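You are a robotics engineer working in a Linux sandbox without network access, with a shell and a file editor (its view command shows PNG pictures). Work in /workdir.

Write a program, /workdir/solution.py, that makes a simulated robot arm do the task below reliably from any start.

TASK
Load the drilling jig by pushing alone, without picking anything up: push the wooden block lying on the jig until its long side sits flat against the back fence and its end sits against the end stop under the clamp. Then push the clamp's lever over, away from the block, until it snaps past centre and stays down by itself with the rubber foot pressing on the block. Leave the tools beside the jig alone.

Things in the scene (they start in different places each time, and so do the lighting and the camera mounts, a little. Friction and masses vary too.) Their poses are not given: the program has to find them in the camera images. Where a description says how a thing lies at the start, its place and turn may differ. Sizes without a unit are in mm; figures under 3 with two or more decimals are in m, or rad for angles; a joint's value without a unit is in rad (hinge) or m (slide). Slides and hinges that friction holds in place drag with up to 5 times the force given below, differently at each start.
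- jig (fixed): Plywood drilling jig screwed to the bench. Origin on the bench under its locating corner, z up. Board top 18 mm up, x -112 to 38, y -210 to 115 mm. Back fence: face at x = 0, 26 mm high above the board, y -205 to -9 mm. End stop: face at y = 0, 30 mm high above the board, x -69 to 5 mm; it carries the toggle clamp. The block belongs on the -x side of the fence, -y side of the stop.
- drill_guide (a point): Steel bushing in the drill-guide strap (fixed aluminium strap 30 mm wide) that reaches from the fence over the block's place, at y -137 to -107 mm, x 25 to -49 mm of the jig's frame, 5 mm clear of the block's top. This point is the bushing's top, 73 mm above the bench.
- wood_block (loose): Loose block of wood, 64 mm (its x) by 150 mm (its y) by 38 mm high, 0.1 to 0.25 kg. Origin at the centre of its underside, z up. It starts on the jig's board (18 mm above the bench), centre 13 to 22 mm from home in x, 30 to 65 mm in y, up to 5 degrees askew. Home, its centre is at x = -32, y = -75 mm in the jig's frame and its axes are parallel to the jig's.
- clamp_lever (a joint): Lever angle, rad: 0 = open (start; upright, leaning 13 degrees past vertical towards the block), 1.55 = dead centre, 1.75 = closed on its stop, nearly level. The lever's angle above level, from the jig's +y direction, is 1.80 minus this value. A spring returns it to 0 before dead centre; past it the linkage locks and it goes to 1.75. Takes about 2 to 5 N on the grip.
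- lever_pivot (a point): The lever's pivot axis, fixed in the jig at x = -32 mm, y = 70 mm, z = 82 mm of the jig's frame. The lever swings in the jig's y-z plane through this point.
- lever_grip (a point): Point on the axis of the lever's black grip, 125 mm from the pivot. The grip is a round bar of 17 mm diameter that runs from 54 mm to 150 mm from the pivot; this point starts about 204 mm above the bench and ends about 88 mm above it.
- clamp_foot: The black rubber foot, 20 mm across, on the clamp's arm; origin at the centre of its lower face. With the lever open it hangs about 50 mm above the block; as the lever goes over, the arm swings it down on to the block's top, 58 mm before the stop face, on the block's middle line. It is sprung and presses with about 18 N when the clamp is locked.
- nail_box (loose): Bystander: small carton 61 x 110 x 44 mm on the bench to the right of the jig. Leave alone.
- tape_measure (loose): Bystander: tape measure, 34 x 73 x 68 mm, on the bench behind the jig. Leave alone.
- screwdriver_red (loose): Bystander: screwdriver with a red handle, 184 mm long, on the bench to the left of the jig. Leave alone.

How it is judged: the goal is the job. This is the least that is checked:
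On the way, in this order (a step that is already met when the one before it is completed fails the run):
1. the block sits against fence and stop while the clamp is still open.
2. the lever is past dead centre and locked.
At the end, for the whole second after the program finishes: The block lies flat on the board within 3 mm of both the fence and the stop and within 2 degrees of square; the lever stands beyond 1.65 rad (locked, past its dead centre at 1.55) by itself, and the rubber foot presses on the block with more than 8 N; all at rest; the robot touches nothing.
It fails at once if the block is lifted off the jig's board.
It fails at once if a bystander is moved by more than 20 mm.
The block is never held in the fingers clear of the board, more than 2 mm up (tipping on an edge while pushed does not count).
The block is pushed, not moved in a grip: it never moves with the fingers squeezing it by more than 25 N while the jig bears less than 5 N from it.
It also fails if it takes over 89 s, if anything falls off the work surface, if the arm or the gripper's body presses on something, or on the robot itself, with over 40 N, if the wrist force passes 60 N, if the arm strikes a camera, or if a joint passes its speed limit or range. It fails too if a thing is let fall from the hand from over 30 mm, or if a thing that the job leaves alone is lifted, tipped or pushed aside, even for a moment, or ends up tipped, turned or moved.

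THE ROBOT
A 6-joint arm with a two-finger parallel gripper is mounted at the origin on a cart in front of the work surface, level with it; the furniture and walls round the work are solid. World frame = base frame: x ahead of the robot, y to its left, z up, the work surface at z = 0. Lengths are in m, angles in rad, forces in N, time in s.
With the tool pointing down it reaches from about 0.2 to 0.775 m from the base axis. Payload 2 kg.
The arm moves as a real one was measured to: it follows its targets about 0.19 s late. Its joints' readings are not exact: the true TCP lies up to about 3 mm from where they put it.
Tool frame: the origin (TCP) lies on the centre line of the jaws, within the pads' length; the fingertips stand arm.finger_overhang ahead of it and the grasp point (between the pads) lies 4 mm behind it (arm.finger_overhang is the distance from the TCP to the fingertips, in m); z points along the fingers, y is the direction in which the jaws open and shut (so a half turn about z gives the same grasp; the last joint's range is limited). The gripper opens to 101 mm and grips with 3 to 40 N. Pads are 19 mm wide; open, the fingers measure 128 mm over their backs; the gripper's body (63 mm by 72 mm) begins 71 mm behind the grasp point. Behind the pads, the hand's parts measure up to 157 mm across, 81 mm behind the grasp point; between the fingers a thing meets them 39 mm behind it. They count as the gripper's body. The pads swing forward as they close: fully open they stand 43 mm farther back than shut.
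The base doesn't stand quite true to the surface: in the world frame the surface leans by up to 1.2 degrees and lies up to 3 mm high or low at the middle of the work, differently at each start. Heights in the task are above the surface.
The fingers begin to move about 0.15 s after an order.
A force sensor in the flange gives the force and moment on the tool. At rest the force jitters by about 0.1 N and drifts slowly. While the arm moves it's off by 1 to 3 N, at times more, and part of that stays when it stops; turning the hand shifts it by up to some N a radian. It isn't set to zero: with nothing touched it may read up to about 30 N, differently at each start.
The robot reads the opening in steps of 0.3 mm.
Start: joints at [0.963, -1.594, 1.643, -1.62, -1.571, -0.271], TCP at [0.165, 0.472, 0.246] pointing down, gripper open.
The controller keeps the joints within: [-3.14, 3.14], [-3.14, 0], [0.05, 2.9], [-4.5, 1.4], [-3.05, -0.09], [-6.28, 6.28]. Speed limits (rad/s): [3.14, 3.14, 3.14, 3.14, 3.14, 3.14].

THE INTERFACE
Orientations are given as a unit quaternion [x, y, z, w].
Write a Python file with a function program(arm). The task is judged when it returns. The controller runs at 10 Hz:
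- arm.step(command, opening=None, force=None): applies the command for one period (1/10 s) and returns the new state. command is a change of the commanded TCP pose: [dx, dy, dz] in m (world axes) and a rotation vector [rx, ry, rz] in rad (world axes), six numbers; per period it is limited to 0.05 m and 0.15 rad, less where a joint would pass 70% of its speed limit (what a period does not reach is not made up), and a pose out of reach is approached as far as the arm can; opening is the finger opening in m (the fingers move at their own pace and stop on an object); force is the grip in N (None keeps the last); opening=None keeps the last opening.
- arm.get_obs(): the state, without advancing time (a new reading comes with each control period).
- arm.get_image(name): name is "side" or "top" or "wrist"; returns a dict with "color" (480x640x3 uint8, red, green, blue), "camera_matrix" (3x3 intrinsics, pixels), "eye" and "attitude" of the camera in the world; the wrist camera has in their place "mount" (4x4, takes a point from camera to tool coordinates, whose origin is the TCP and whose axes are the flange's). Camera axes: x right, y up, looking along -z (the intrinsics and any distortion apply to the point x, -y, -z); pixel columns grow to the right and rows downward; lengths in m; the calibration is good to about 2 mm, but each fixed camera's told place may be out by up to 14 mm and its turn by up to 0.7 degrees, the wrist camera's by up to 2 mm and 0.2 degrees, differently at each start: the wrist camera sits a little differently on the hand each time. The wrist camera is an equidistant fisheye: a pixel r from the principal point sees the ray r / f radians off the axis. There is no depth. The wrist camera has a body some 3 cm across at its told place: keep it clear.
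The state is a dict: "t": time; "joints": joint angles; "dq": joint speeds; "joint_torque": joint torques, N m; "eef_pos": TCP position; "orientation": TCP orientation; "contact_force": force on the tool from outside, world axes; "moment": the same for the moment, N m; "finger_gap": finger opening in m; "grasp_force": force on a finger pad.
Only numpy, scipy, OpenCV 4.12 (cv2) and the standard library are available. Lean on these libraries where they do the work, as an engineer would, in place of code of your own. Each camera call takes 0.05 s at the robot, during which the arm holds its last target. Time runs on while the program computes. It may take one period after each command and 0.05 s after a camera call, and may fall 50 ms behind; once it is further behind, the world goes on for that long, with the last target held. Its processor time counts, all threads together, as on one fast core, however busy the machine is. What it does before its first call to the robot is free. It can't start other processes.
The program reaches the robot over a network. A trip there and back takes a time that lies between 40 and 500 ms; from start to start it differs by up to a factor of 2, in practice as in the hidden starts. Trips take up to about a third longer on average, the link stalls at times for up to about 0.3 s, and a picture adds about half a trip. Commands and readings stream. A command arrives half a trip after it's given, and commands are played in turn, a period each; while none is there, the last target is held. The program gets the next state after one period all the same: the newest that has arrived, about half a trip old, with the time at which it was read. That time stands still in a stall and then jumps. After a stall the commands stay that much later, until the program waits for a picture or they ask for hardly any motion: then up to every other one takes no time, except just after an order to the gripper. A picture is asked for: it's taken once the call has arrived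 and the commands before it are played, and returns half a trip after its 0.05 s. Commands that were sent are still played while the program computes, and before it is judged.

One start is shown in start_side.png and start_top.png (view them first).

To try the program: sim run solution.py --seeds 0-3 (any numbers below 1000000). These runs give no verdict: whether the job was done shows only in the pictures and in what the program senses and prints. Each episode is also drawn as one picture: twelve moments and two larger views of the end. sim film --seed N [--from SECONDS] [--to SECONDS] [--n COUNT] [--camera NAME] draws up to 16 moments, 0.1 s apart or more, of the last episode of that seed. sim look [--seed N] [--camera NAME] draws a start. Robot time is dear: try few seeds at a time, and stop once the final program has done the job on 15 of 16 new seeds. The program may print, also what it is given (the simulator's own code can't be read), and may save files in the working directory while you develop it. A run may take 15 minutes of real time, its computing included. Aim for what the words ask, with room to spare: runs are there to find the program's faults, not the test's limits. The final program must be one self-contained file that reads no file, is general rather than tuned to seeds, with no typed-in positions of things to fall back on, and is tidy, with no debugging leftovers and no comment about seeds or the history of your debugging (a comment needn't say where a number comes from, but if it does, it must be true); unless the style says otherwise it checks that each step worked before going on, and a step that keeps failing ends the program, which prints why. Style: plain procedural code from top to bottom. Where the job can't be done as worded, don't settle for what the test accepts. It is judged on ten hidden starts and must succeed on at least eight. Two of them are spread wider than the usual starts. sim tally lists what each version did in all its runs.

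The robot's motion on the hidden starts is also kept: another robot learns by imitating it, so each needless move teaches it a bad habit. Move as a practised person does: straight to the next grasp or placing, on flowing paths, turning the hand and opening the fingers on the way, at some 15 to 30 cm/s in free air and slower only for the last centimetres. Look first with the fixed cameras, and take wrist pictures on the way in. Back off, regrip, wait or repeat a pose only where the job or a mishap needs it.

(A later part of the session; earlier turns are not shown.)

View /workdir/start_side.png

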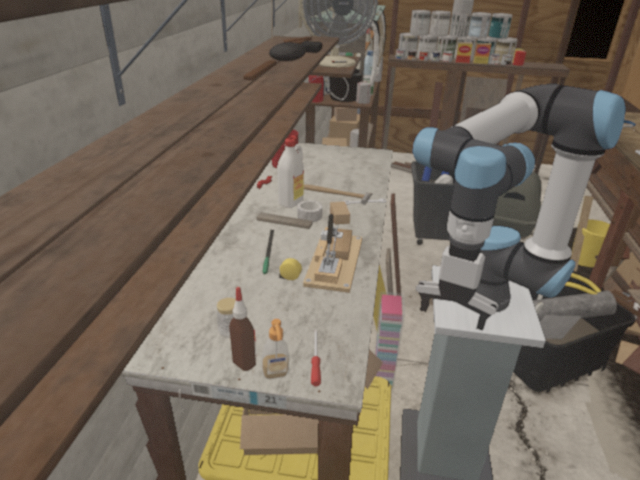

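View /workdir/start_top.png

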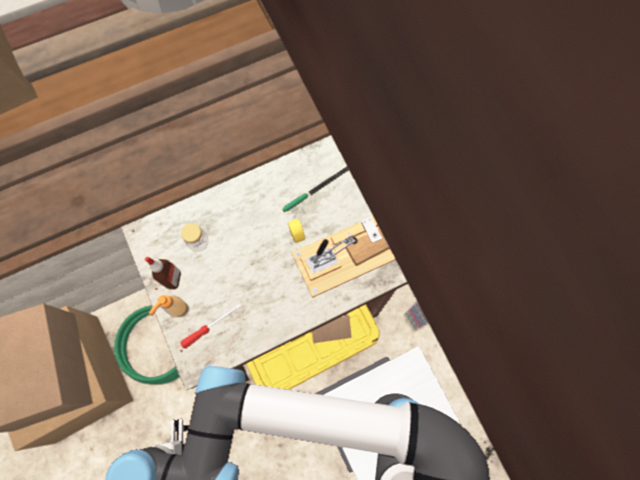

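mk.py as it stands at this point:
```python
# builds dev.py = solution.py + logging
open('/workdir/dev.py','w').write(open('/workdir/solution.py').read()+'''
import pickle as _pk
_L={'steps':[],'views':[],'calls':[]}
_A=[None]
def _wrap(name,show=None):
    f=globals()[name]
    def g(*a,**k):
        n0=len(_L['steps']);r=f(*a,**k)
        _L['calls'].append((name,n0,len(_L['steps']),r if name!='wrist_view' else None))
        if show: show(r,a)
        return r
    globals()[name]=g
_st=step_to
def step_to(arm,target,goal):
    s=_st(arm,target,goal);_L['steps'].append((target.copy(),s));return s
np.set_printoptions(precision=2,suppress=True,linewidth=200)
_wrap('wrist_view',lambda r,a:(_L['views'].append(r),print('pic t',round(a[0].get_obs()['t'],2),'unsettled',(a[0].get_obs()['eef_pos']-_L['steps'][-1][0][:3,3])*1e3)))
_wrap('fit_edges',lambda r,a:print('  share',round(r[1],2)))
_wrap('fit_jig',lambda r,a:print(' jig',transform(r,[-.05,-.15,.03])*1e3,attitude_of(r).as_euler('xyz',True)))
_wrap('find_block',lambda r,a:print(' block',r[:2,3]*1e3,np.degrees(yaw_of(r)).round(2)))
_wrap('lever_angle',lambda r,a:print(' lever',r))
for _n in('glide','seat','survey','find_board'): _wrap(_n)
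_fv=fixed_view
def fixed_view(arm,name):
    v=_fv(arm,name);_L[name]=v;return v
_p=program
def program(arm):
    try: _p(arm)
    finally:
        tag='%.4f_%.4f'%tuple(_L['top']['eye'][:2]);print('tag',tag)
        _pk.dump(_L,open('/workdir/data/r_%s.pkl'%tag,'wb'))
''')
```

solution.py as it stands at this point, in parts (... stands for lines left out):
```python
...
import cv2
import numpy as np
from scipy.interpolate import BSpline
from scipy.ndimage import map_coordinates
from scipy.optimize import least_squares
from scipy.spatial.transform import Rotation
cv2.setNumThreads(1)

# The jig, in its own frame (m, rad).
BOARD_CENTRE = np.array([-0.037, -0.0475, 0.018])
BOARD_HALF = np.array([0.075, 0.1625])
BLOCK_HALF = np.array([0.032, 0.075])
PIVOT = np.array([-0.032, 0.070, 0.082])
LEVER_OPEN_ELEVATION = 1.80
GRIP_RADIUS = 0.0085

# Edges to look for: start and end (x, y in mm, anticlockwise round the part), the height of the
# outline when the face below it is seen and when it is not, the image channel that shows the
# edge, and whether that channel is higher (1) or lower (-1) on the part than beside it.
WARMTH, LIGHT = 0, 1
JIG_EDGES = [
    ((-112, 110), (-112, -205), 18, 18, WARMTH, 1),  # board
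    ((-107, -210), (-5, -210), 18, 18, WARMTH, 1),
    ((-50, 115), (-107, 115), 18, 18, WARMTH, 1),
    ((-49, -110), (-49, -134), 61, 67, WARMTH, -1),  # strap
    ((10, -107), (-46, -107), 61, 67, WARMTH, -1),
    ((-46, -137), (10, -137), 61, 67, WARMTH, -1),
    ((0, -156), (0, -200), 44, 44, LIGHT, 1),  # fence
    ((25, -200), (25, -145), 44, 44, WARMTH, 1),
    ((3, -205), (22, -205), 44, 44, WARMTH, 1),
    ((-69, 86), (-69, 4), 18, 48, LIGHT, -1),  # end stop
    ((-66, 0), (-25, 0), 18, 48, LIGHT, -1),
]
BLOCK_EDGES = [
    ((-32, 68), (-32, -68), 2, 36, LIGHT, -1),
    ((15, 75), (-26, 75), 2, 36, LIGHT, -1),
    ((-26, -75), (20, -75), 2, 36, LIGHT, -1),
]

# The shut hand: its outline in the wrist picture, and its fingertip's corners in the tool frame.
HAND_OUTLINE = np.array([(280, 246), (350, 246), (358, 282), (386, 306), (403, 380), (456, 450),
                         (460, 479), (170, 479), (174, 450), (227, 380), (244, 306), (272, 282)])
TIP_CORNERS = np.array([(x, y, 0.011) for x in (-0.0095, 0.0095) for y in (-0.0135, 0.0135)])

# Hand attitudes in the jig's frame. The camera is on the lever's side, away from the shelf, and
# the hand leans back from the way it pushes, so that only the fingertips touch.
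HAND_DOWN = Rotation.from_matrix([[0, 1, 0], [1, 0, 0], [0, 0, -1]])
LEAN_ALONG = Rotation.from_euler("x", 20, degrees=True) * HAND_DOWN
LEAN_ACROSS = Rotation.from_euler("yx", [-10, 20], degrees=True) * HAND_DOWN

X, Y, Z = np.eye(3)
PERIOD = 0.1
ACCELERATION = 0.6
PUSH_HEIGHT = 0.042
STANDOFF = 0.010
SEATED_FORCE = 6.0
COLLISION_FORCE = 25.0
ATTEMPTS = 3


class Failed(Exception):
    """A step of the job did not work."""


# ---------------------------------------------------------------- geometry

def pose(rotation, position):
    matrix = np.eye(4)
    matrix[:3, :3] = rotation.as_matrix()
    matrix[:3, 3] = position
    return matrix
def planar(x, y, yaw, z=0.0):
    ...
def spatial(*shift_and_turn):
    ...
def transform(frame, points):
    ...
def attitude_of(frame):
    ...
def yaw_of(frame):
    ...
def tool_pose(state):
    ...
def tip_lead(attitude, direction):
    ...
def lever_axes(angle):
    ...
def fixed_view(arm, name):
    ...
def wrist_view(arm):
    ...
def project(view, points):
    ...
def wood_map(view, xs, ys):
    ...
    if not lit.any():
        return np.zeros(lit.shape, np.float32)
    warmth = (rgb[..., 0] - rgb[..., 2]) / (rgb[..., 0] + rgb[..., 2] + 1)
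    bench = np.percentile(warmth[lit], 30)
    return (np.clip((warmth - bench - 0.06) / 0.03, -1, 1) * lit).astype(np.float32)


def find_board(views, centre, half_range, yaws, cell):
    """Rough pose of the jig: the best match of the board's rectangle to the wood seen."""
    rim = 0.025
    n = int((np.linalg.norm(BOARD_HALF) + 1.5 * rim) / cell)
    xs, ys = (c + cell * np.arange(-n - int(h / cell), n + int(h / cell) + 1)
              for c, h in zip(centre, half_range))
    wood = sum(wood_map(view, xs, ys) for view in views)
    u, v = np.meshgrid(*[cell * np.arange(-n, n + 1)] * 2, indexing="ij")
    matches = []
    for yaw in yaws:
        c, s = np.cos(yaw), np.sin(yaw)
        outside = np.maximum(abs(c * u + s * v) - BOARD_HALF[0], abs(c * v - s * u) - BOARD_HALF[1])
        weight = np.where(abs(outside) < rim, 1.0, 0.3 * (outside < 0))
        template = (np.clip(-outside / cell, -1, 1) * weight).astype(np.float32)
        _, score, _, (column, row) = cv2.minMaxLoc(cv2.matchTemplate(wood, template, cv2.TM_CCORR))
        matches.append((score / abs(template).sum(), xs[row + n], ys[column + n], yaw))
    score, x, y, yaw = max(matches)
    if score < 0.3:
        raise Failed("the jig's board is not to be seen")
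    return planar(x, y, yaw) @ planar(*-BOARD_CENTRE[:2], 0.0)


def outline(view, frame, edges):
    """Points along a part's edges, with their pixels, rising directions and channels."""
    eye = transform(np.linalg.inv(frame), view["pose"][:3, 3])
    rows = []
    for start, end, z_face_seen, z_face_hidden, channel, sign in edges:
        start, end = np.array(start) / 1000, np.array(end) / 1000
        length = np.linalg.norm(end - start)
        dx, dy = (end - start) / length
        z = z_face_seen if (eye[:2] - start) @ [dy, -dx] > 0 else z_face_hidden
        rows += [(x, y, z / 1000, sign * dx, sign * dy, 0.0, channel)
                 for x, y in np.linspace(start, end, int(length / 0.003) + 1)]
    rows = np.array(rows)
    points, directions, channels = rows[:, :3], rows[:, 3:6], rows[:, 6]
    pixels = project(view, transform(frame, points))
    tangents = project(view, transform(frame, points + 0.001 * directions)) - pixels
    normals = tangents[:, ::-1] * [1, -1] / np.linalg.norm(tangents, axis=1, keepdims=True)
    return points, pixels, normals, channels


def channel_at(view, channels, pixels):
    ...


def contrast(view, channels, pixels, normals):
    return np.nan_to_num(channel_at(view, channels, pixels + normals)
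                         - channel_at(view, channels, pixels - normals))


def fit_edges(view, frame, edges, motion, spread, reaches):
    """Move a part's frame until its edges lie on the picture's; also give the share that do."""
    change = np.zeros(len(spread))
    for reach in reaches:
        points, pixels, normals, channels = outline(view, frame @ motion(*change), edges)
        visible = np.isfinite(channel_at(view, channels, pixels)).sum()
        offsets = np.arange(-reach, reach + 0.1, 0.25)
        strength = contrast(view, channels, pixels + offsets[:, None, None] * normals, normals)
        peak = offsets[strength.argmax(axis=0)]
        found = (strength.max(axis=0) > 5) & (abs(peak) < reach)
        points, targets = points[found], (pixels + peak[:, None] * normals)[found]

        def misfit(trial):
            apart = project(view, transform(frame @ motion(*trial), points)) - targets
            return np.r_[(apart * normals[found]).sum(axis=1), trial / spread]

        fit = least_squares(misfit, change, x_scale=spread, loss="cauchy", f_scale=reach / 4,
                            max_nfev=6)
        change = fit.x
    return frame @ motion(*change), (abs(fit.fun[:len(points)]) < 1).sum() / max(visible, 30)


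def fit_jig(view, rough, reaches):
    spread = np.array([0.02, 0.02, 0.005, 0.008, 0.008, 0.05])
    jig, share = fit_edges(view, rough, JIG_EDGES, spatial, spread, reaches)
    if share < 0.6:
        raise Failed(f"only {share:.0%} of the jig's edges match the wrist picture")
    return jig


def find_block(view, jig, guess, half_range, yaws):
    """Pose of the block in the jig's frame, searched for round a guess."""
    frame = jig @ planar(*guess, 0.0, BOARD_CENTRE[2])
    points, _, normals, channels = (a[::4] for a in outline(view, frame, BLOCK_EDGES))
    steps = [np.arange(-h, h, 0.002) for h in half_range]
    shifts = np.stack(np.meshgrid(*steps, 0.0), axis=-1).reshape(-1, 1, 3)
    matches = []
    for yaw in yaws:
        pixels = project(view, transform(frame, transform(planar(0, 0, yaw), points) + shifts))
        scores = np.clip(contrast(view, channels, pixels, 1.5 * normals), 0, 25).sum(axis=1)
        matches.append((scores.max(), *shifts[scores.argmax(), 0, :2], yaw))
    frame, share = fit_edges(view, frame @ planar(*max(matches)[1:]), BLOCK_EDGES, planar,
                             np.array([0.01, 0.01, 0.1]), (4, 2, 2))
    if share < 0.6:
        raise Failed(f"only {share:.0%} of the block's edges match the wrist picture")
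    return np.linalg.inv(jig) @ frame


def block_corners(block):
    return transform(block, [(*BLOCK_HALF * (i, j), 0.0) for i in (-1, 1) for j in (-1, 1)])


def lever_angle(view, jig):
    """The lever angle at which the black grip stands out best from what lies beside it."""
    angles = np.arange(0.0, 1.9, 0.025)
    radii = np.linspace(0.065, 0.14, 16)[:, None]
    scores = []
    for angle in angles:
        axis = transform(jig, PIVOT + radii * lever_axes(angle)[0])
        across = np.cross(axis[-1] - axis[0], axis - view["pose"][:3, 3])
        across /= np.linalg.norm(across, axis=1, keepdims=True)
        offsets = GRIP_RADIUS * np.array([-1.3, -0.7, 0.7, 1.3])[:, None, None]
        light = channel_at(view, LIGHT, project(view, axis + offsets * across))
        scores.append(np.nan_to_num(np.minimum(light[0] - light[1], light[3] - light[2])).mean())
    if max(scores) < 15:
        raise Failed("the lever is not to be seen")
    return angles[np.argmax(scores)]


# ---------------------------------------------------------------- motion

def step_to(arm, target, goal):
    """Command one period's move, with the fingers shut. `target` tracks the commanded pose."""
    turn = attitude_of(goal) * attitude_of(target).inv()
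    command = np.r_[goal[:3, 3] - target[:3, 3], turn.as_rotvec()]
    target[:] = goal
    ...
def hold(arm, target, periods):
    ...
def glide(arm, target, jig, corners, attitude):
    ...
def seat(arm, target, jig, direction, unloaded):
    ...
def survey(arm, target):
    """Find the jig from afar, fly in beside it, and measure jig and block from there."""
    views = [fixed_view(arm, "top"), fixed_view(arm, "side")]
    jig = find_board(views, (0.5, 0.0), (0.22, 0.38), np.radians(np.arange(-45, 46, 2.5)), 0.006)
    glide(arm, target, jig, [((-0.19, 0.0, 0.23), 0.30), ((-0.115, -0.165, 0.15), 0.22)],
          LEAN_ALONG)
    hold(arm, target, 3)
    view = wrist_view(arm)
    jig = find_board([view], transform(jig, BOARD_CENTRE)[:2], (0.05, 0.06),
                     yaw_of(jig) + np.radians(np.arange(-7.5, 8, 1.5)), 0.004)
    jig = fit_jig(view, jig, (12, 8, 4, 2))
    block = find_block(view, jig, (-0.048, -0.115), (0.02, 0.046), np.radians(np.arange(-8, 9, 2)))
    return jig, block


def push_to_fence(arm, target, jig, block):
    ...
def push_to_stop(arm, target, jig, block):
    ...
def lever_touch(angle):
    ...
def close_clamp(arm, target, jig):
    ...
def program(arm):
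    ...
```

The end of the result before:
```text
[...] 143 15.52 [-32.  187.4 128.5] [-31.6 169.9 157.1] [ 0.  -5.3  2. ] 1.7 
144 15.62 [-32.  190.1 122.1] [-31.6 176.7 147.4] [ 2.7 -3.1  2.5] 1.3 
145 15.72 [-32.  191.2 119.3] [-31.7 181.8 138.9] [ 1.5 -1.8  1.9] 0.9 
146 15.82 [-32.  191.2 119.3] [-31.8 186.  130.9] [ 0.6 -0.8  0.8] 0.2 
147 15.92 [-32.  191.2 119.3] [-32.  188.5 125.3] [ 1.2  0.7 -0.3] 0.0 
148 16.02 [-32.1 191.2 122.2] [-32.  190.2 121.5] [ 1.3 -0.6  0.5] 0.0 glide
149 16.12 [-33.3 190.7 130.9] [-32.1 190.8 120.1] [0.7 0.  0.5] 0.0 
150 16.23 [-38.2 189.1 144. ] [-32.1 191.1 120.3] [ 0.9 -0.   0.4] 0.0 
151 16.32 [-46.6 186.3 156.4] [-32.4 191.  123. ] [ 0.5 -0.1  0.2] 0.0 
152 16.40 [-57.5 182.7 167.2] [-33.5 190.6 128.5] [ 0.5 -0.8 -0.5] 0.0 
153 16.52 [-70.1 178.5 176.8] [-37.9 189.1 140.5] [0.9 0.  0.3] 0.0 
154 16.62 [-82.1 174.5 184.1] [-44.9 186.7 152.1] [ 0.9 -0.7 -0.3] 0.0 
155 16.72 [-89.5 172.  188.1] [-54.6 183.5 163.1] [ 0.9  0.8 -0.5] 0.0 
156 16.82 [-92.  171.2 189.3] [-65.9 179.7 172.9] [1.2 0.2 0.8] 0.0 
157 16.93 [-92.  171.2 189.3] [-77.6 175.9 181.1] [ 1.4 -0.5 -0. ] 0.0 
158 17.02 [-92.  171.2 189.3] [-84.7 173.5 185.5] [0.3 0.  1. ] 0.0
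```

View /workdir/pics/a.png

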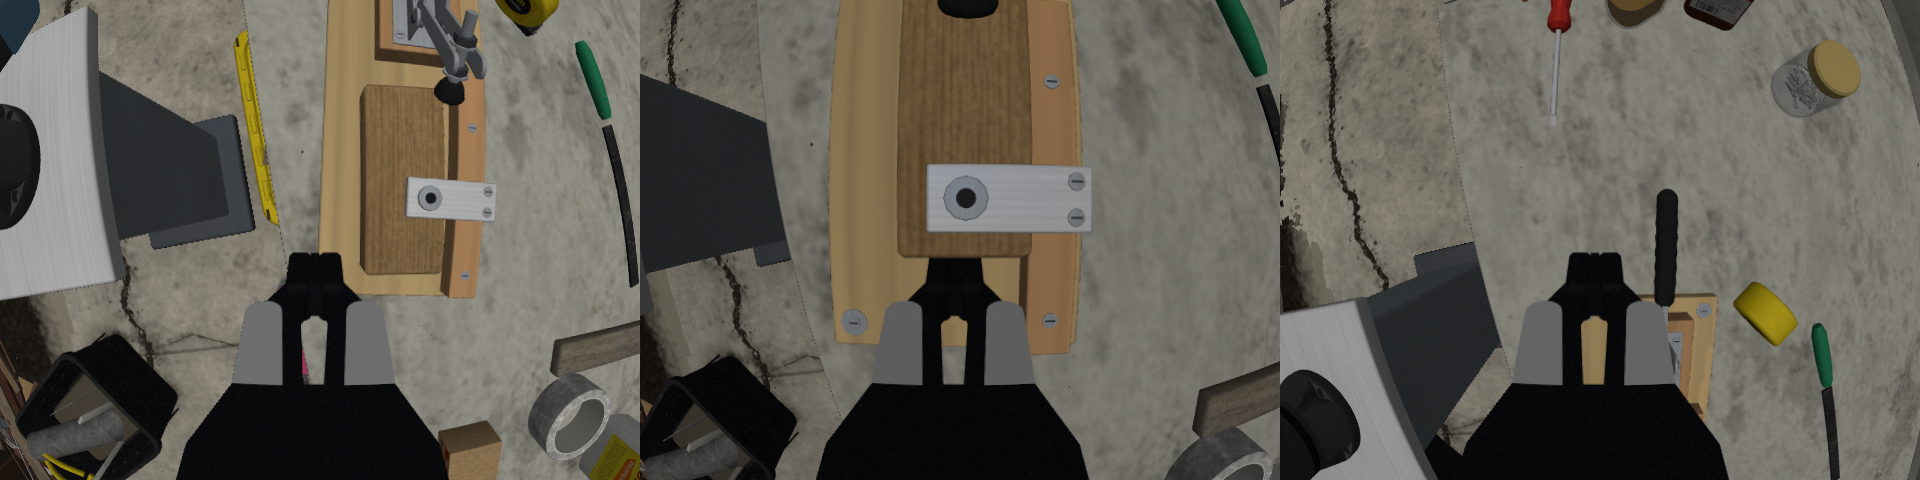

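```bash
cd /workdir; cat > ed.py <<'E'
s=open('solution.py').read()
def between(a,b,new):
    global s
    i=s.index(a); j=s.index(b,i) if b else len(s)
    s=s[:i]+new+s[j:]
between('X, Y, Z = np.eye(3)','class Failed','''X, Y, Z = np.eye(3)
PERIOD = 0.1
ACCELERATION = 0.6
LOOKOUT = (-0.115, -0.17, 0.15)  # TCP position from which the wrist camera sees jig and block
PUSH_HEIGHT = 0.042  # TCP height at which the fingertips are low on the block, clear of the board
CREEP_FROM = 0.002  # a push slows to a creep this far short of where the block should seat
CREEP_LEAD = 0.0014  # most that a creeping command may be ahead of the last reading
SEATED_FORCE = 5.0
SEATED_GAP = 0.0015
COLLISION_FORCE = 25.0
LEVER_END = 1.67  # well past dead centre, and short of the lever's stop
ATTEMPTS = 3


''')
between('def block_corners','# ---------------------------------------------------------------- motion','''def block_corners(block):
    return transform(block, [(*BLOCK_HALF * (i, j), 0.0) for i in (-1, 1) for j in (-1, 1)])


def measure_gaps(view, jig):
    """The widest gaps to the fence and to the stop, for a block that is at or near home."""
    jig = fit_jig(view, jig, (6, 3, 2))
    block = find_block(view, jig, -BLOCK_HALF - 0.004, (0.01, 0.01), np.radians(np.arange(-4, 5, 2)))
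    return -np.sort(block_corners(block)[:, :2], axis=0)[2]


def lever_is_down(view, jig):
    """Whether the black grip shows, dark against the bench, where the closed lever lies."""
    axis = PIVOT + np.linspace(0.07, 0.14, 15)[:, None] * lever_axes(LEVER_CLOSED)[0]
    grip, beside = (np.median(channel_at(view, LIGHT, project(view, transform(jig, points))))
                    for points in (axis, axis + 0.022 * X))
    return grip < 0.7 * beside


''')
s=s.replace('LEVER_OPEN_ELEVATION = 1.80\n','LEVER_OPEN_ELEVATION = 1.80\nLEVER_CLOSED = 1.75\n')
between('def hold(','def glide','''def settle(arm, target):
    """Let the lagging arm catch up, so that a wrist picture goes with the pose that is read."""
    for _ in range(15):
        if abs(step_to(arm, target, target)["dq"]).max() < 0.05:
            return
    raise Failed("the arm does not come to rest")


''')
between('def seat(',None,'''def seat(arm, target, jig, direction):
    """Creep on from the end of a push until the jig pushes back through the block.

    The contact is stiff and the readings come late, so the command never gets far ahead of them.
    """
    direction = attitude_of(jig).apply(direction)
    state = arm.get_obs()
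    sliding = state["contact_force"]
    limit = target[:3, 3] @ direction + CREEP_FROM + 0.006
    for _ in range(60):
        ahead = (target[:3, 3] - state["eef_pos"]) @ direction
        goal = target.copy()
        goal[:3, 3] += np.clip(CREEP_LEAD - ahead, 0.0, 0.0004) * direction
        state = step_to(arm, target, goal)
        if (sliding - state["contact_force"]) @ direction > SEATED_FORCE:
            return True
        if target[:3, 3] @ direction > limit:
            break
    return False


def position_in(jig, target):
    return transform(np.linalg.inv(jig), target[:3, 3])


# ---------------------------------------------------------------- the job

def survey(arm, target, jig):
    """Measure jig and block from the lookout, given the jig's rough pose."""
    settle(arm, target)
    view = wrist_view(arm)
    jig = find_board([view], transform(jig, BOARD_CENTRE)[:2], (0.05, 0.06),
                     yaw_of(jig) + np.radians(np.arange(-7.5, 8, 1.5)), 0.004)
    jig = fit_jig(view, jig, (12, 8, 4, 2))
    block = find_block(view, jig, (-0.05, -0.12), (0.022, 0.052), np.radians(np.arange(-8, 9, 2)))
    return jig, block


def push_to_fence(arm, target, jig, block):
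    """Come down beside the block and push the middle of its long side."""
    lead = tip_lead(LEAN_ACROSS, X)
    y = min(block[1, 3], -0.095)  # the hand stays clear of the clamp's foot
    touch = block_corners(block)[:, 0].min() - lead
    seated = -2 * BLOCK_HALF[0] - lead
    glide(arm, target, jig, [((touch - 0.015, y, (LOOKOUT[2] + PUSH_HEIGHT) / 2), 0.18),
                             ((touch - 0.015, y, PUSH_HEIGHT), 0.08),
                             ((touch - CREEP_FROM, y, PUSH_HEIGHT), 0.04),
                             ((seated - CREEP_FROM, y, PUSH_HEIGHT), 0.03)], LEAN_ACROSS)
    return seat(arm, target, jig, X)


def push_to_stop(arm, target, jig, block):
    """Go round the block's corner and push its end along the fence.

    Pushing off centre, away from the fence, keeps the block's far end on the fence; a slight slant
    towards the fence does the same for its near end.
    """
    lead = tip_lead(LEAN_ALONG, Y)
    x, y, _ = position_in(jig, target)
    touch = block[1, 3] - BLOCK_HALF[1] - lead
    seated = -2 * BLOCK_HALF[1] - lead
    line = -BLOCK_HALF[0] - 0.008
    glide(arm, target, jig, [((x - 0.014, y - 0.005, PUSH_HEIGHT), 0.10),
                             ((x - 0.014, touch - 0.022, PUSH_HEIGHT), 0.18),
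                             ((line, touch - 0.022, PUSH_HEIGHT), 0.08),
                             ((line, touch - 0.003, PUSH_HEIGHT), 0.05),
                             ((line + 0.001, seated - CREEP_FROM, PUSH_HEIGHT), 0.05)], LEAN_ALONG)
    return seat(arm, target, jig, Y)


def lever_touch(angle):
    """TCP position at which the fingertip touches the grip with the lever at an angle."""
    along, closing = lever_axes(angle)
    return PIVOT + 0.125 * along - (GRIP_RADIUS + tip_lead(LEAN_ALONG, closing)) * closing


def push_lever(arm, target, jig, approach):
    """Follow the approach, sweep the lever along its arc, and lift off to one side of it."""
    sweep = [(lever_touch(angle), 0.14 if 0.1 < angle < 1.4 else 0.07)
             for angle in np.linspace(0.0, LEVER_END, 12)]
    glide(arm, target, jig, [*approach, (lever_touch(0.0) - 0.04 * Y, 0.18), *sweep], LEAN_ALONG)
    step_to(arm, target, target)  # the lagging arm finishes the stroke
    end = lever_touch(LEVER_END)
    glide(arm, target, jig, [(end + 0.04 * Z, 0.15), (end + (-0.06, -0.02, 0.07), 0.18)], LEAN_ALONG)
    settle(arm, target)


def load_jig(arm):
    target = tool_pose(arm.get_obs())

    # Find the jig with the fixed cameras and fly in along its near side, shutting the fingers.
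    views = [fixed_view(arm, "top"), fixed_view(arm, "side")]
    jig = find_board(views, (0.5, 0.0), (0.22, 0.38), np.radians(np.arange(-45, 46, 2.5)), 0.006)
    glide(arm, target, jig, [((-0.19, 0.0, 0.23), 0.30), (LOOKOUT, 0.22)], LEAN_ALONG)
    if arm.get_obs()["finger_gap"] > 0.003:
        raise Failed("the fingers did not shut")

    # Push the block home, feeling for fence and stop, and see that it sits against both.
    for _ in range(ATTEMPTS):
        jig, block = survey(arm, target, jig)
        if not push_to_fence(arm, target, jig, block):
            trouble = "the fence was not felt"
        elif not push_to_stop(arm, target, jig, block):
            trouble = "the stop was not felt"
        else:
            fence_gap, stop_gap = 1000 * measure_gaps(wrist_view(arm), jig)
            if max(fence_gap, stop_gap) < 1000 * SEATED_GAP:
                break
            trouble = f"it is {fence_gap:.1f} mm off the fence and {stop_gap:.1f} mm off the stop"
        print(f"The block is not home: {trouble}.")
        here = position_in(jig, target)
        glide(arm, target, jig, [(here + (-0.01, -0.01, 0.01), 0.10),
                                 (here + (-0.01, -0.01, 0.07), 0.18), (LOOKOUT, 0.18)], LEAN_ALONG)
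    else:
        raise Failed("the block could not be seated")

    # Rise over the clamp's spindle to the lever, push it over, and see that it stays down.
    here = position_in(jig, target)
    height = lever_touch(0.0)[2] + 0.005
    approach = [(here + (0.0, -0.015, 0.02), 0.15), ((PIVOT[0], here[1], height), 0.25)]
    for _ in range(ATTEMPTS):
        push_lever(arm, target, jig, approach)
        if lever_is_down(wrist_view(arm), jig):
            return
        print("The lever did not stay down.")
        approach = [((-0.12, 0.12, height), 0.18), ((-0.12, -0.06, height), 0.18),
                    ((PIVOT[0], -0.06, height), 0.12)]
    raise Failed("the clamp could not be locked")


def program(arm):
    try:
        load_jig(arm)
        print("The block is home and the clamp is locked.")
    except Failed as reason:
        print(f"Stopped: {reason}.")
''')
open('solution.py','w').write(s)
m=open('mk.py').read()
m=m.replace("_wrap('lever_angle',lambda r,a:print(' lever',r))","_wrap('measure_gaps',lambda r,a:print(' gaps',r*1e3))\n_wrap('lever_is_down')")
open('mk.py','w').write(m)
E
python3 ed.py; python3 mk.py; rm data/r_*; sim run dev.py --seeds 1-6
cat > st.py <<'E'
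import sys,pickle,glob,numpy as np,cv2
from solution import *
np.set_printoptions(precision=1,suppress=True,linewidth=200)
for f in sorted(glob.glob('data/r_*.pkl')):
    L=pickle.load(open(f,'rb'))
    J=[c[3][0] for c in L['calls'] if c[0]=='survey'][0];Ji=np.linalg.inv(J)
    out=[]
    for c,d,pred in zip([c for c in L['calls'] if c[0]=='seat'],(0,1),(-.064-tip_lead(LEAN_ACROSS,X),-.15-tip_lead(LEAN_ALONG,Y))):
        S=[s for T,s in L['steps'][c[1]-1:c[2]+3]];F=np.array([Ji[:3,:3]@(s['contact_force']-S[0]['contact_force']) for s in S]);P=transform(Ji,[s['eef_pos'] for s in S])
        k=np.argmax(-F[:,d]>3);m=np.linalg.norm(F,axis=1).argmax()
        out.append('err %+.1f n %d Fmax %s'%((P[k,d]-pred)*1e3,c[2]-c[1],F[m]))
    g=L['views'][0]['color'].mean(2); lo=np.median(g[262:272,305:325])
    row=g[262:268].mean(0); col=g[:,296:306].mean(1)+g[:,322:330].mean(1); 
    l=275+np.diff(row[275:300]).argmin()+.5; r=330+np.diff(row[330:355]).argmax()+.5; t=240+np.diff(col[240:265]).argmin()+.5
    J0=[c[3] for c in L['calls'] if c[0]=='find_board'][0]
    v=L['views'][-1];axis=PIVOT+np.linspace(.07,.14,15)[:,None]*lever_axes(1.75)[0]
    prof=np.array([np.median(channel_at(v,1,project(v,transform(J,axis+o*X/1e3)))) for o in range(-14,23)])
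    dk=np.where(prof<(prof[14]+prof[-1])/2)[0]-14
    print(f[7:-4],out,'tip',(l+r)/2,t,'coarse',(Ji@J0)[:2,3]*1e3,'lever',round(prof[14]/prof[-1],2),dk.mean() if len(dk) else None)
E
python3 st.py
```

```text
seed 1: ran (21.08 s, 0.1 s of it while the program computed)
  peaks (forces smoothed over 0.04 s; joint_speed as a share of its limit): {'wrist_N': 13.81, 'joint_speed': 0.51}
  printed:
    pic t 4.72 unsettled [-0.01  0.01 -0.  ]
      share 1.0
     jig [ 516.55 -178.7    28.92] [ 0.4   1.15 11.23]
      share 1.0
     block [ -51.25 -125.32] -0.92
    pic t 14.04 unsettled [ 0.15 -1.23  0.1 ]
      share 0.9
     jig [ 516.61 -178.09   28.23] [ 0.48  0.52 11.15]
      share 1.0
     block [-32.32 -74.89] 0.1
     gaps [ 0.45 -0.05]
    pic t 19.66 unsettled [ 0.01  0.   -0.01]
    The block is home and the clamp is locked.
    tag 0.1715_0.1778
seed 2: ran (18.77 s, 0.07 s of it while the program computed)
  peaks (forces smoothed over 0.04 s; joint_speed as a share of its limit): {'wrist_N': 20.76, 'joint_speed': 0.42}
  printed:
    pic t 4.1 unsettled [-0.    0.04  0.02]
      share 1.0
     jig [ 449.16 -101.41   25.93] [  1.36   0.02 -10.46]
      share 0.97
     block [ -48.9  -114.87] -4.64
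    pic t 11.8 unsettled [-0.22 -1.1  -0.04]
      share 0.91
     jig [ 448.78 -100.74   25.71] [  1.26  -0.58 -10.62]
      share 1.0
     block [-32.24 -75.  ] -0.05
     gaps [0.3  0.03]
    pic t 17.38 unsettled [ 0.02  0.   -0.01]
    The block is home and the clamp is locked.
    tag 0.1358_0.1444
seed 3: ran (18.0 s, 0.09 s of it while the program computed)
  peaks (forces smoothed over 0.04 s; joint_speed as a share of its limit): {'wrist_N': 16.98, 'joint_speed': 0.53}
  printed:
    pic t 3.76 unsettled [-0.02  0.06  0.02]
      share 1.0
     jig [431.64 -73.62  24.3 ] [ 0.8  -1.01  2.02]
      share 0.93
     block [ -53.67 -125.1 ] -3.64
    pic t 11.29 unsettled [-0.01 -1.2   0.  ]
      share 0.92
     jig [431.26 -73.06  24.18] [ 0.68 -1.37  1.86]
      share 1.0
     block [-32.41 -75.11] -0.02
     gaps [0.44 0.12]
    pic t 16.64 unsettled [ 0.06  0.02 -0.02]
    The block is home and the clamp is locked.
    tag 0.1262_0.1565
seed 4: ran (18.67 s, 0.1 s of it while the program computed)
  peaks (forces smoothed over 0.04 s; joint_speed as a share of its limit): {'wrist_N': 21.76, 'joint_speed': 0.36}
  printed:
    pic t 3.86 unsettled [-0.01  0.04  0.02]
      share 0.95
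     jig [495.92  -5.21  30.69] [ -0.13   1.2  -10.6 ]
      share 1.0
     block [ -48.44 -127.01] -3.4
    pic t 11.82 unsettled [-0.3  -1.18 -0.09]
      share 0.82
     jig [496.28  -4.7   29.44] [  0.05   0.43 -10.69]
      share 1.0
     block [-32.47 -75.2 ] 0.06
     gaps [0.54 0.24]
    pic t 17.27 unsettled [ 0.05  0.01 -0.01]
    The block is home and the clamp is locked.
    tag 0.1680_0.1793
seed 5: ran (31.33 s, 0.29 s of it while the program computed)
  peaks (forces smoothed over 0.04 s; joint_speed as a share of its limit): {'wrist_N': 20.31, 'joint_speed': 0.44}
  printed:
    pic t 4.63 unsettled [-0.    0.01  0.  ]
      share 0.95
     jig [ 485.82 -150.75   25.25] [ 1.51  0.78 -5.59]
      share 1.0
     block [ -53.41 -126.71] -4.68
    pic t 12.24 unsettled [-0.17 -1.19 -0.01]
      share 0.82
     jig [ 486.47 -150.07   24.77] [ 1.51  0.47 -5.76]
      share 0.93
     block [-33.14 -79.  ] 0.02
     gaps [1.16 4.01]
    The block is not home: it is 1.2 mm off the fence and 4.0 mm off the stop.
    pic t 14.45 unsettled [ 0.   -0.01 -0.01]
      share 0.94
     jig [ 486.06 -150.73   24.78] [ 1.47  0.69 -5.57]
      share 0.96
     block [-33.29 -75.8 ] -0.68
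    pic t 20.46 unsettled [-0.15 -1.18  0.01]
      share 0.86
     jig [ 486.06 -150.11   24.58] [ 1.39 -0.16 -5.7 ]
      share 0.91
     block [-32.44 -82.99] 0.0
     gaps [0.44 7.99]
    The block is not home: it is 0.4 mm off the fence and 8.0 mm off the stop.
    pic t 22.65 unsettled [ 0.01  0.   -0.01]
      share 0.93
     jig [ 486.13 -150.69   24.33] [ 1.53  0.08 -5.56]
      share 0.97
     block [-33.26 -75.76] -0.81
    pic t 28.49 unsettled [-0.15 -1.17  0.01]
      share 0.9
     jig [ 486.04 -150.12   25.02] [ 1.42 -0.4  -5.73]
      share 0.88
     block [-32.27 -89.  ] 0.09
     gaps [ 0.39 14.05]
    The block is not home: it is 0.4 mm off the fence and 14.1 mm off the stop.
    Stopped: the block could not be seated.
    tag 0.1276_0.1472
seed 6: ran (18.35 s, 0.1 s of it while the program computed)
  peaks (forces smoothed over 0.04 s; joint_speed as a share of its limit): {'wrist_N': 15.27, 'joint_speed': 0.48}
  printed:
    pic t 4.38 unsettled [-0.02  0.06  0.02]
      share 1.0
     jig [ 458.08 -193.5    32.03] [ 0.71  1.04 -3.2 ]
      share 1.0
     block [ -45.27 -118.05] -1.79
    pic t 11.55 unsettled [-0.13 -1.16  0.03]
      share 0.82
     jig [ 458.   -192.93   31.73] [ 0.45  0.46 -3.31]
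      share 1.0
     block [-32.35 -75.4 ] -0.01
     gaps [0.36 0.41]
    pic t 16.98 unsettled [ 0.06  0.02 -0.02]
    The block is home and the clamp is locked.
    tag 0.1524_0.1513
seed 1 drawn, picture: /workdir/pics/film_18_1.png
seed 2 drawn, picture: /workdir/pics/film_18_2.png
seed 3 drawn, picture: /workdir/pics/film_18_3.png
seed 4 drawn, picture: /workdir/pics/film_18_4.png
seed 5 drawn, picture: /workdir/pics/film_18_5.png
seed 6 drawn, picture: /workdir/pics/film_18_6.png
6 run
0.1262_0.1565 ['err -1.2 n 10 Fmax [-12.7  -0.3  13. ]', 'err +0.2 n 16 Fmax [-0.6 -8.2 -1.1]'] tip 313.5 250.5 coarse [-2.  -5.3] lever 0.19 -2.0
0.1276_0.1472 ['err -1.5 n 11 Fmax [-13.   -0.1   9.6]', 'err -1.4 n 14 Fmax [-0.2 -8.9 -0. ]'] tip 314.5 246.5 coarse [-9.1  0.8] lever nan None
0.1358_0.1444 ['err -1.9 n 9 Fmax [-14.1  -2.2  13. ]', 'err +1.5 n 21 Fmax [-0.5 -9.1  0.5]'] tip 314.5 252.5 coarse [6.4 3.9] lever 0.14 -2.5
0.1524_0.1513 ['err -1.5 n 10 Fmax [-11.9  -0.2   8. ]', 'err +0.4 n 17 Fmax [-1.7 -8.2  0. ]'] tip 314.5 250.5 coarse [-1.9 19.9] lever 0.17 -2.0
0.1680_0.1793 ['err -0.8 n 14 Fmax [-14.   -3.6  13.9]', 'err -0.5 n 17 Fmax [-2.5 -8.9  2.5]'] tip 313.5 248.5 coarse [-8.8  5.8] lever 0.27 -1.5
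0.1715_0.1778 ['err +0.6 n 20 Fmax [-10.9   0.8   8. ]', 'err +1.0 n 25 Fmax [-0.3 -7.3 -0.3]'] tip 311.0 251.5 coarse [-6.6 17.8] lever 0.34 -1.5
```

```bash
cd /workdir; cat > ov2.py <<'E'
import sys,pickle
from solution import *
L=pickle.load(open('data/r_%s.pkl'%sys.argv[1],'rb'))
Js=[c[3] for c in L['calls'] if c[0]=='fit_jig'];Bs=[c[3] for c in L['calls'] if c[0]=='find_block'];o=[]
for v,J,B in list(zip(L['views'],Js,Bs))[:4]:
    im=cv2.resize(v['color'],None,fx=2,fy=2,interpolation=cv2.INTER_CUBIC)
    for T,E_,c in((J,JIG_EDGES,(255,0,0)),(J@B,BLOCK_EDGES,(0,255,0))):
        for u in outline(v,T,E_)[1]: cv2.circle(im,tuple(np.round(u*2+.5).astype(int)),1,c,-1)
    o.append(im[:760,(350 if len(o)%2 else 500):][:,:580])
cv2.imwrite('pics/a.png',np.hstack(o)[...,::-1])
E
python3 ov2.py 0.1276_0.1472
```

View /workdir/pics/a.png

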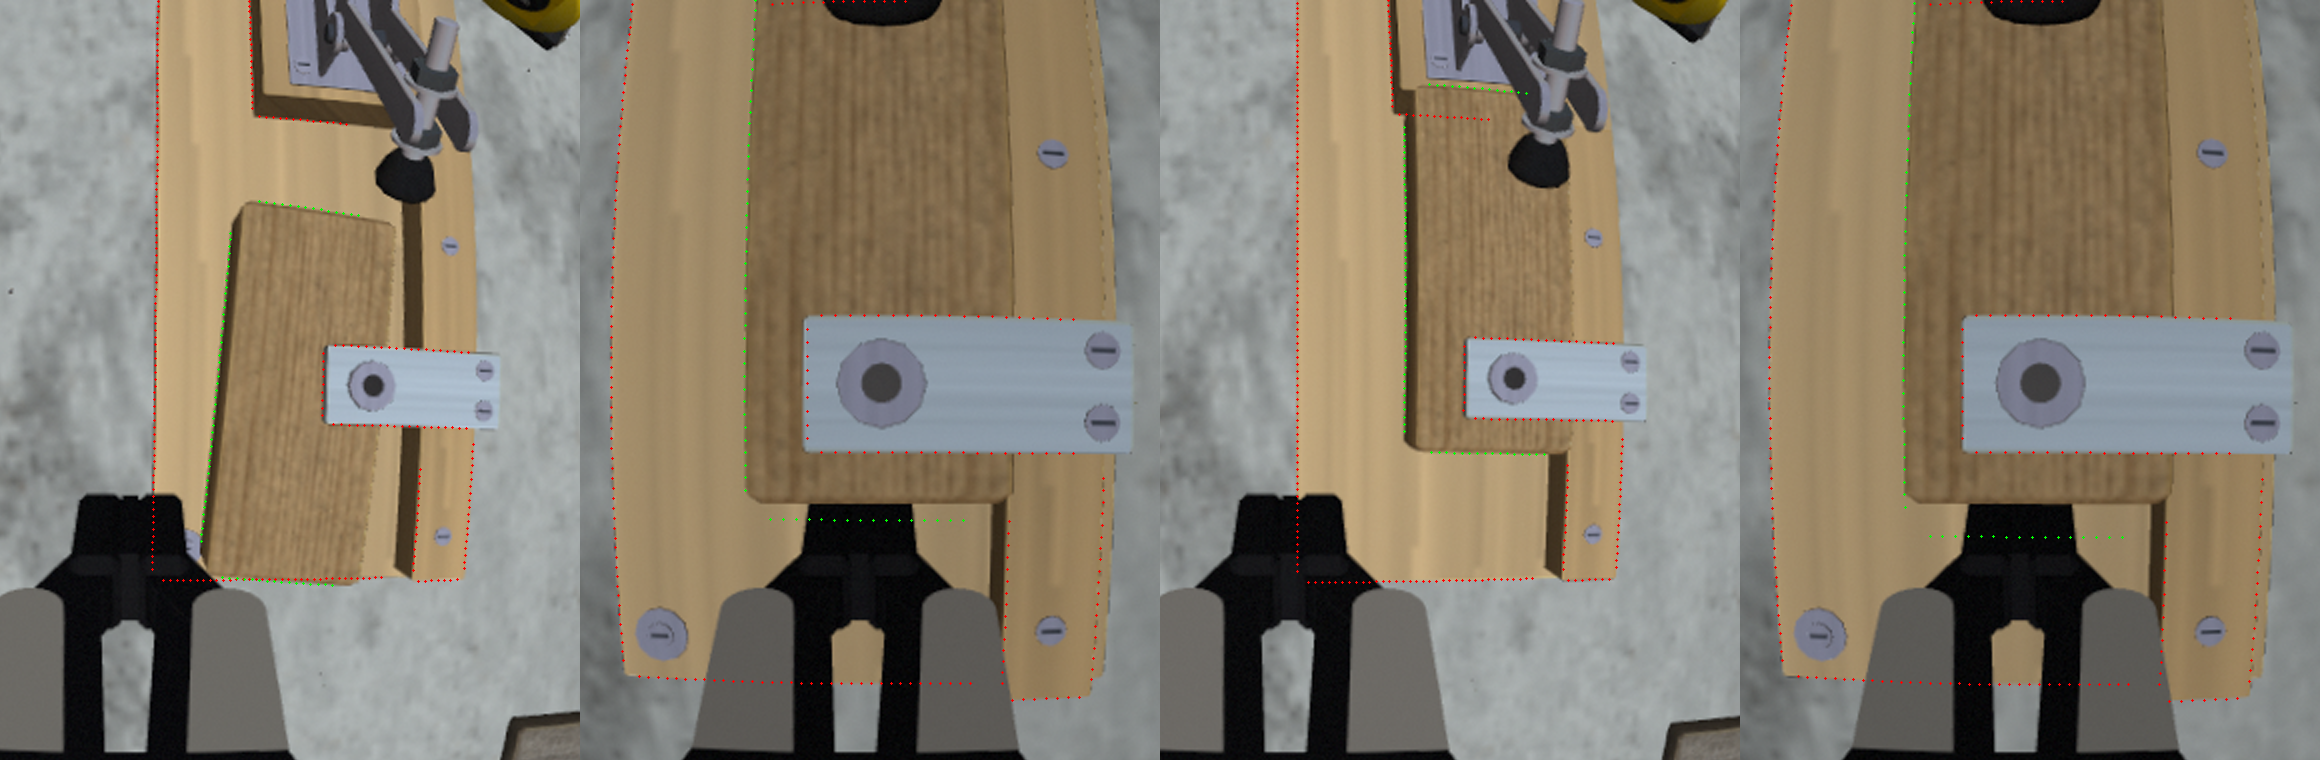

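```bash
cd /workdir; cat > ed2.py <<'E'
s=open('solution.py').read()
def rep(a,b):
    global s
    assert s.count(a)==1,a
    s=s.replace(a,b)
def between(a,b,new):
    global s
    i=s.index(a); j=s.index(b,i) if b else len(s)
    s=s[:i]+new+s[j:]
rep("((-26, -75), (20, -75), 2","((-27, -75), (27, -75), 2")
rep("LOOKOUT = (-0.115,","LOOKOUT = (-0.122,")
rep("CREEP_FROM = 0.002 ","CREEP_FROM = 0.001 ")
rep("CREEP_FROM + 0.006","CREEP_FROM + 0.005")
rep("def outline(view, frame, edges):","def outline(view, frame, edges, per_edge=None):")
rep("np.linspace(start, end, int(length / 0.003) + 1)]","np.linspace(start, end, per_edge or int(length / 0.003) + 1)]")
rep("(a[::4] for a in outline(view, frame, BLOCK_EDGES))","outline(view, frame, BLOCK_EDGES, per_edge=12)")
rep("fit_jig(view, jig, (6, 3, 2))","fit_jig(view, jig, (8, 4, 2))")
rep('''def fit_edges(''','''def camera_offset(view):
    """The wrist camera's shift from its told place, from where it sees the black fingertip."""
    x, y, z = TIP_CORNERS.max(axis=0)
    along = np.linspace(0.2, 0.8, 8)
    points = np.array([p for a in along for side in (-1, 1)
                       for p in ((x, side * a * y, z), (x, side * y, z - 0.02 * a))])
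    normals = np.array([n for _ in along for side in (-1, 1) for n in ((0, -1), (side, 0))])
    bare = {**view, "pose": view["mount"], "channels": np.log(view["color"].mean(axis=2) + 20)[None]}
    steps = np.arange(-0.003, 0.0031, 0.0002)
    shifts = np.stack(np.meshgrid(steps, steps, 0.0), axis=-1).reshape(-1, 1, 3)
    pixels = project(bare, points - shifts @ view["mount"][:3, :3].T)
    best = contrast(bare, 0, pixels, 2 * normals).sum(axis=1).argmax()
    return pose(Rotation.identity(), shifts[best, 0])


def fit_edges(''')
rep('''    view = wrist_view(arm)
    jig = find_board([view]''','''    view = wrist_view(arm)
    view["pose"] = view["pose"] @ camera_offset(view)
    jig = find_board([view]''')
rep('''def position_in(jig, target):
    return transform(np.linalg.inv(jig), target[:3, 3])
''','''def position_in(jig, target):
    return transform(np.linalg.inv(jig), target[:3, 3])


def let_go(jig, target, direction):
    """Path corners that leave the block straight back, since rubbing along it would drag it."""
    return [(position_in(jig, target) - distance * direction, 0.10) for distance in (0.003, 0.014)]
''')
rep("x, y, _ = position_in(jig, target)\n","beside = position_in(jig, target)[0] - 0.014\n")
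rep('''[((x - 0.014, y - 0.005, PUSH_HEIGHT), 0.10),
                             ((x - 0.014, touch''','''[*let_go(jig, target, X),
                             ((beside, touch''')
between('''        if not push_to_fence''','''    for _ in range(ATTEMPTS):
        push_lever''','''        if not push_to_fence(arm, target, jig, block):
            trouble, pushed = "the fence was not felt", X
        elif not push_to_stop(arm, target, jig, block):
            trouble, pushed = "the stop was not felt", Y
        else:
            gaps = measure_gaps(wrist_view(arm), jig)
            if gaps.max() < SEATED_GAP:
                break
            trouble, pushed = f"the gaps to fence and stop are {np.round(1000 * gaps, 1)} mm", Y
        print(f"The block is not home: {trouble}.")
        above = position_in(jig, target) - 0.014 * pushed + 0.08 * Z
        glide(arm, target, jig, [*let_go(jig, target, pushed), (above, 0.18), (LOOKOUT, 0.18)],
              LEAN_ALONG)
    else:
        raise Failed("the block could not be seated")

    # Rise over the clamp's spindle to the lever, push it over, and see that it stays down.
    height = lever_touch(0.0)[2] + 0.005
    approach = [*let_go(jig, target, Y),
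                (position_in(jig, target) + (0.0, -0.014, 0.05), 0.20),
                ((PIVOT[0], -0.13, height), 0.25)]
''')
open('solution.py','w').write(s)
m=open('mk.py').read()
m=m.replace("_wrap('lever_is_down')","_wrap('lever_is_down')\n_wrap('camera_offset',lambda r,a:print(' cam',r[:2,3]*1e3))")
open('mk.py','w').write(m)
E
python3 ed2.py; cat > off.py <<'E'
import pickle,glob,time
import solution as S
from solution import *
np.set_printoptions(precision=2,suppress=True,linewidth=200)
for f in sorted(glob.glob('data/r_*.pkl')):
    L=pickle.load(open(f,'rb'));v=L['views'][0]
    J=[c[3][0] for c in L['calls'] if c[0]=='survey'][0]
    t=time.process_time();c=camera_offset(v);t1=time.process_time()
    B=find_block(v,J,(-0.05,-0.12),(0.022,0.052),np.radians(np.arange(-8,9,2)));t2=time.process_time()
    def strength(v,T):
        p,uv,n,ch=outline(v,T,BLOCK_EDGES,12);g=contrast(v,ch,uv+np.arange(-1,1.1,.5)[:,None,None]*n,n).max(0).reshape(3,12);return np.percentile(g,75,axis=1).round()
    v2=L['views'][1];J2=fit_jig(v2,J,(8,4,2))
    print(f[7:-4],c[:2,3]*1e3,B[:2,3]*1e3,measure_gaps(v2,J)*1e3,strength(v,J@B),strength(v2,J2@planar(-.0323,-.075,0,.018)),round(t1-t,3),round(t2-t1,3))
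E
OMP_NUM_THREADS=1 python3 off.py
```

```text
0.1262_0.1565 [-1.   0.6] [ -53.7  -125.21] [0.46 0.04] [62. 38. 45.] [27.  0. 12.] 0.016 0.103
0.1276_0.1472 [-1.8 -1.4] [ -53.41 -126.67] [ 0.34 -0.08] [79. 38. 37.] [27.  0. 30.] 0.014 0.1
0.1358_0.1444 [-1.6  1.6] [ -48.89 -114.86] [0.34 0.08] [71. 34. 52.] [39.  0. 20.] 0.013 0.105
0.1524_0.1513 [-1.6  1. ] [ -45.27 -118.08] [0.33 0.39] [66. 27. 32.] [24.  0.  7.] 0.014 0.102
0.1680_0.1793 [-1.2 -0.6] [ -48.44 -126.99] [0.5  0.24] [66. 34. 34.] [26.  0.  9.] 0.013 0.101
0.1715_0.1778 [0.2 1.6] [ -51.25 -125.24] [ 0.47 -0.13] [55. 36. 32.] [32.  0.  6.] 0.014 0.102
```

```bash
cd /workdir; cat > ed3.py <<'E'
s=open('solution.py').read()
def rep(a,b):
    global s
    assert s.count(a)==1,a
    s=s.replace(a,b)
def between(a,b,new):
    global s
    i=s.index(a); j=s.index(b,i) if b else len(s)
    s=s[:i]+new+s[j:]
between("    ((-27, -75), (27, -75)","TIP_CORNERS =",'''    ((-26, -75), (20, -75), 2, 36, LIGHT, -1),
]
PUSHED_BLOCK_EDGES = [
    BLOCK_EDGES[0],
    ((-17, -75), (3, -75), 2, 36, LIGHT, 1),  # the end, against the black fingers behind it
]

# The shut hand: its outline in the wrist picture behind the fingertip, and the fingertip's
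# corners in the tool frame.
HAND_OUTLINE = np.array([(354, 278), (386, 306), (403, 380), (456, 450), (460, 479),
                         (170, 479), (174, 450), (227, 380), (244, 306), (274, 278)])
''')
rep("def find_block(view, jig, guess, half_range, yaws):","def find_block(view, jig, edges, guess, half_range, max_skew_degrees):")
rep("outline(view, frame, BLOCK_EDGES, per_edge=12)","outline(view, frame, edges, per_edge=12)")
rep('''    for yaw in yaws:
        pixels = project(view, transform(frame, transform(planar''','''    for yaw in np.radians(np.arange(-max_skew_degrees, max_skew_degrees + 1, 2)):
        pixels = project(view, transform(frame, transform(planar''')
rep("[1:]), BLOCK_EDGES, planar,","[1:]), edges, planar,")
rep("find_block(view, jig, -BLOCK_HALF - 0.004, (0.01, 0.01), np.radians(np.arange(-4, 5, 2)))","find_block(view, jig, PUSHED_BLOCK_EDGES, -BLOCK_HALF - 0.002, (0.008, 0.008), 4)")
rep("find_block(view, jig, (-0.05, -0.12), (0.022, 0.052), np.radians(np.arange(-8, 9, 2)))","find_block(view, jig, BLOCK_EDGES, (-0.05, -0.12), (0.022, 0.052), 8)")
rep("for a block that is at or near home","with the fingers still on the block's end")
rep("SEATED_GAP = 0.0015","SEATED_GAP = 0.0018")
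open('solution.py','w').write(s)
E
python3 ed3.py; cat > off.py <<'E'
import pickle,glob,time
from solution import *
np.set_printoptions(precision=2,suppress=True,linewidth=200)
class A:
    def __init__(s,v): s.v=v
    def get_image(s,n): return {k:s.v[k] for k in('color','camera_matrix','mount')}
    def get_obs(s):
        T=s.v['pose']@np.linalg.inv(s.v['mount']);return dict(eef_pos=T[:3,3],orientation=attitude_of(T).as_quat())
for f in sorted(glob.glob('data/r_*.pkl')):
    L=pickle.load(open(f,'rb'));v=wrist_view(A(L['views'][0]))
    J=[c[3][0] for c in L['calls'] if c[0]=='survey'][0]
    J1=fit_jig(v,J,(12,8,4,2))
    B=find_block(v,J,BLOCK_EDGES,(-0.05,-0.12),(0.022,0.052),8)
    print(f[7:-4],(J1-J)[:3,3]*1e3,B[:2,3]*1e3,measure_gaps(wrist_view(A(L['views'][1])),J)*1e3)
E
OMP_NUM_THREADS=1 python3 off.py; mkdir -p old; mv data/r_* old; python3 mk.py; sim run dev.py --seeds 5,7,8,9,10 | grep -v 'share 1.0\|drawn\|pic t'; python3 st.py
```

```text
0.1262_0.1565 [ 0.    0.   -0.02] [ -53.65 -125.1 ] [0.51 0.05]
0.1276_0.1472 [-0.02 -0.01 -0.03] [ -53.45 -126.7 ] [ 0.36 -0.14]
0.1358_0.1444 [-0.02 -0.    0.  ] [ -48.92 -114.88] [ 0.36 -0.26]
0.1524_0.1513 [-0.02  0.01  0.02] [ -45.27 -118.05] [0.35 0.09]
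0.1680_0.1793 [-0.01 -0.02 -0.07] [ -48.44 -127.  ] [0.56 0.19]
0.1715_0.1778 [-0.01 -0.01 -0.04] [ -51.27 -125.31] [ 0.44 -0.2 ]
seed 5: ran (20.08 s, 0.15 s of it while the program computed)
  peaks (forces smoothed over 0.04 s; joint_speed as a share of its limit): {'wrist_N': 18.22, 'joint_speed': 0.45}
  printed:
     cam [-1.8 -1.4]
      share 0.92
     jig [ 483.84 -151.99   25.52] [ 1.5   0.85 -5.6 ]
     block [ -53.41 -126.72] -4.8
      share 0.9
     jig [ 486.06 -150.1    25.13] [ 1.44 -0.39 -5.74]
     block [-32.32 -74.88] 0.04
     gaps [ 0.38 -0.1 ]
    The block is home and the clamp is locked.
    tag 0.1276_0.1472
seed 7: ran (18.03 s, 0.15 s of it while the program computed)
  peaks (forces smoothed over 0.04 s; joint_speed as a share of its limit): {'wrist_N': 18.81, 'joint_speed': 0.41}
  printed:
     cam [-0.8  1. ]
      share 0.97
     jig [487.76 -66.77  29.17] [ 1.37 -0.04 -6.93]
     block [ -51.49 -109.67] 3.27
      share 0.83
     jig [488.15 -67.21  28.75] [ 1.21 -0.82 -7.04]
     block [-32.33 -74.99] 0.06
     gaps [0.41 0.03]
    The block is home and the clamp is locked.
    tag 0.1329_0.1590
seed 8: ran (18.47 s, 0.14 s of it while the program computed)
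  peaks (forces smoothed over 0.04 s; joint_speed as a share of its limit): {'wrist_N': 12.95, 'joint_speed': 0.56}
  printed:
     cam [-0.8  1. ]
      share 0.96
     jig [ 452.18 -181.47   29.74] [0.35 1.06 7.  ]
     block [ -46.   -126.59] -1.32
      share 0.9
     jig [ 453.07 -181.57   28.79] [0.29 0.13 6.98]
     block [-32.5  -75.14] 0.0
     gaps [0.5  0.14]
    The block is home and the clamp is locked.
    tag 0.1373_0.1777
seed 9: ran (19.46 s, 0.12 s of it while the program computed)
  peaks (forces smoothed over 0.04 s; joint_speed as a share of its limit): {'wrist_N': 15.65, 'joint_speed': 0.56}
  printed:
     cam [-2.  0.]
      share 0.97
     jig [ 437.83 -194.19   30.32] [0.36 0.88 6.9 ]
     block [ -47.64 -108.2 ] 4.26
      share 0.91
     jig [ 439.67 -193.72   29.93] [0.22 0.38 6.78]
     block [-32.38 -74.82] -0.06
     gaps [ 0.46 -0.15]
    The block is home and the clamp is locked.
    tag 0.1487_0.1824
seed 10: ran (26.85 s, 0.31 s of it while the program computed)
  peaks (forces smoothed over 0.04 s; joint_speed as a share of its limit): {'wrist_N': 17.74, 'joint_speed': 0.47}
  printed:
     cam [0.2 1. ]
      share 0.64
     jig [ 445.93 -146.04   29.25] [ 0.82  1.28 -8.92]
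     block [ -49.28 -124.25] 3.43
    The block is not home: the stop was not felt.
     cam [0.2 1.2]
      share 0.92
     jig [ 447.99 -134.49   28.27] [ 0.98  1.09 -8.87]
      share 0.8
     block [-32.42 -81.49] -0.13
      share 0.9
     jig [ 447.62 -135.67   28.29] [ 0.66  0.51 -8.99]
     block [-32.23 -75.03] -0.0
     gaps [0.24 0.04]
    The block is home and the clamp is locked.
    tag 0.1616_0.1524
5 run
0.1276_0.1472 ['err +0.3 n 15 Fmax [-13.4  -0.3  11.7]', 'err +0.0 n 16 Fmax [-0.9 -8.8 -0.6]'] tip 314.5 246.5 coarse [-7.2  2.2] lever 0.16 -1.0
0.1329_0.1590 ['err +0.1 n 12 Fmax [-13.2  -0.6  12.1]', 'err -0.7 n 11 Fmax [-1.1 -9.4  0.5]'] tip 312.5 250.5 coarse [-0.9  1.3] lever 0.15 -0.5
0.1373_0.1777 ['err +0.5 n 12 Fmax [-10.    0.2   8.3]', 'err -0.1 n 13 Fmax [ 0.1 -8.  -1. ]'] tip 312.5 251.5 coarse [-7.1 -4.9] lever 0.17 -2.5
0.1487_0.1824 ['err +0.2 n 15 Fmax [-12.3   1.2   9.4]', 'err -0.3 n 15 Fmax [-0.9 -8.4 -0.6]'] tip 315.0 249.5 coarse [8.3 6.1] lever 0.35 0.0
0.1616_0.1524 ['err +0.5 n 13 Fmax [-12.3  -1.1  11.3]', 'err -15.3 n 23 Fmax [1.6 0.4 0.9]'] tip 311.0 251.5 coarse [-5.7 14.7] lever 0.16 1.0
```

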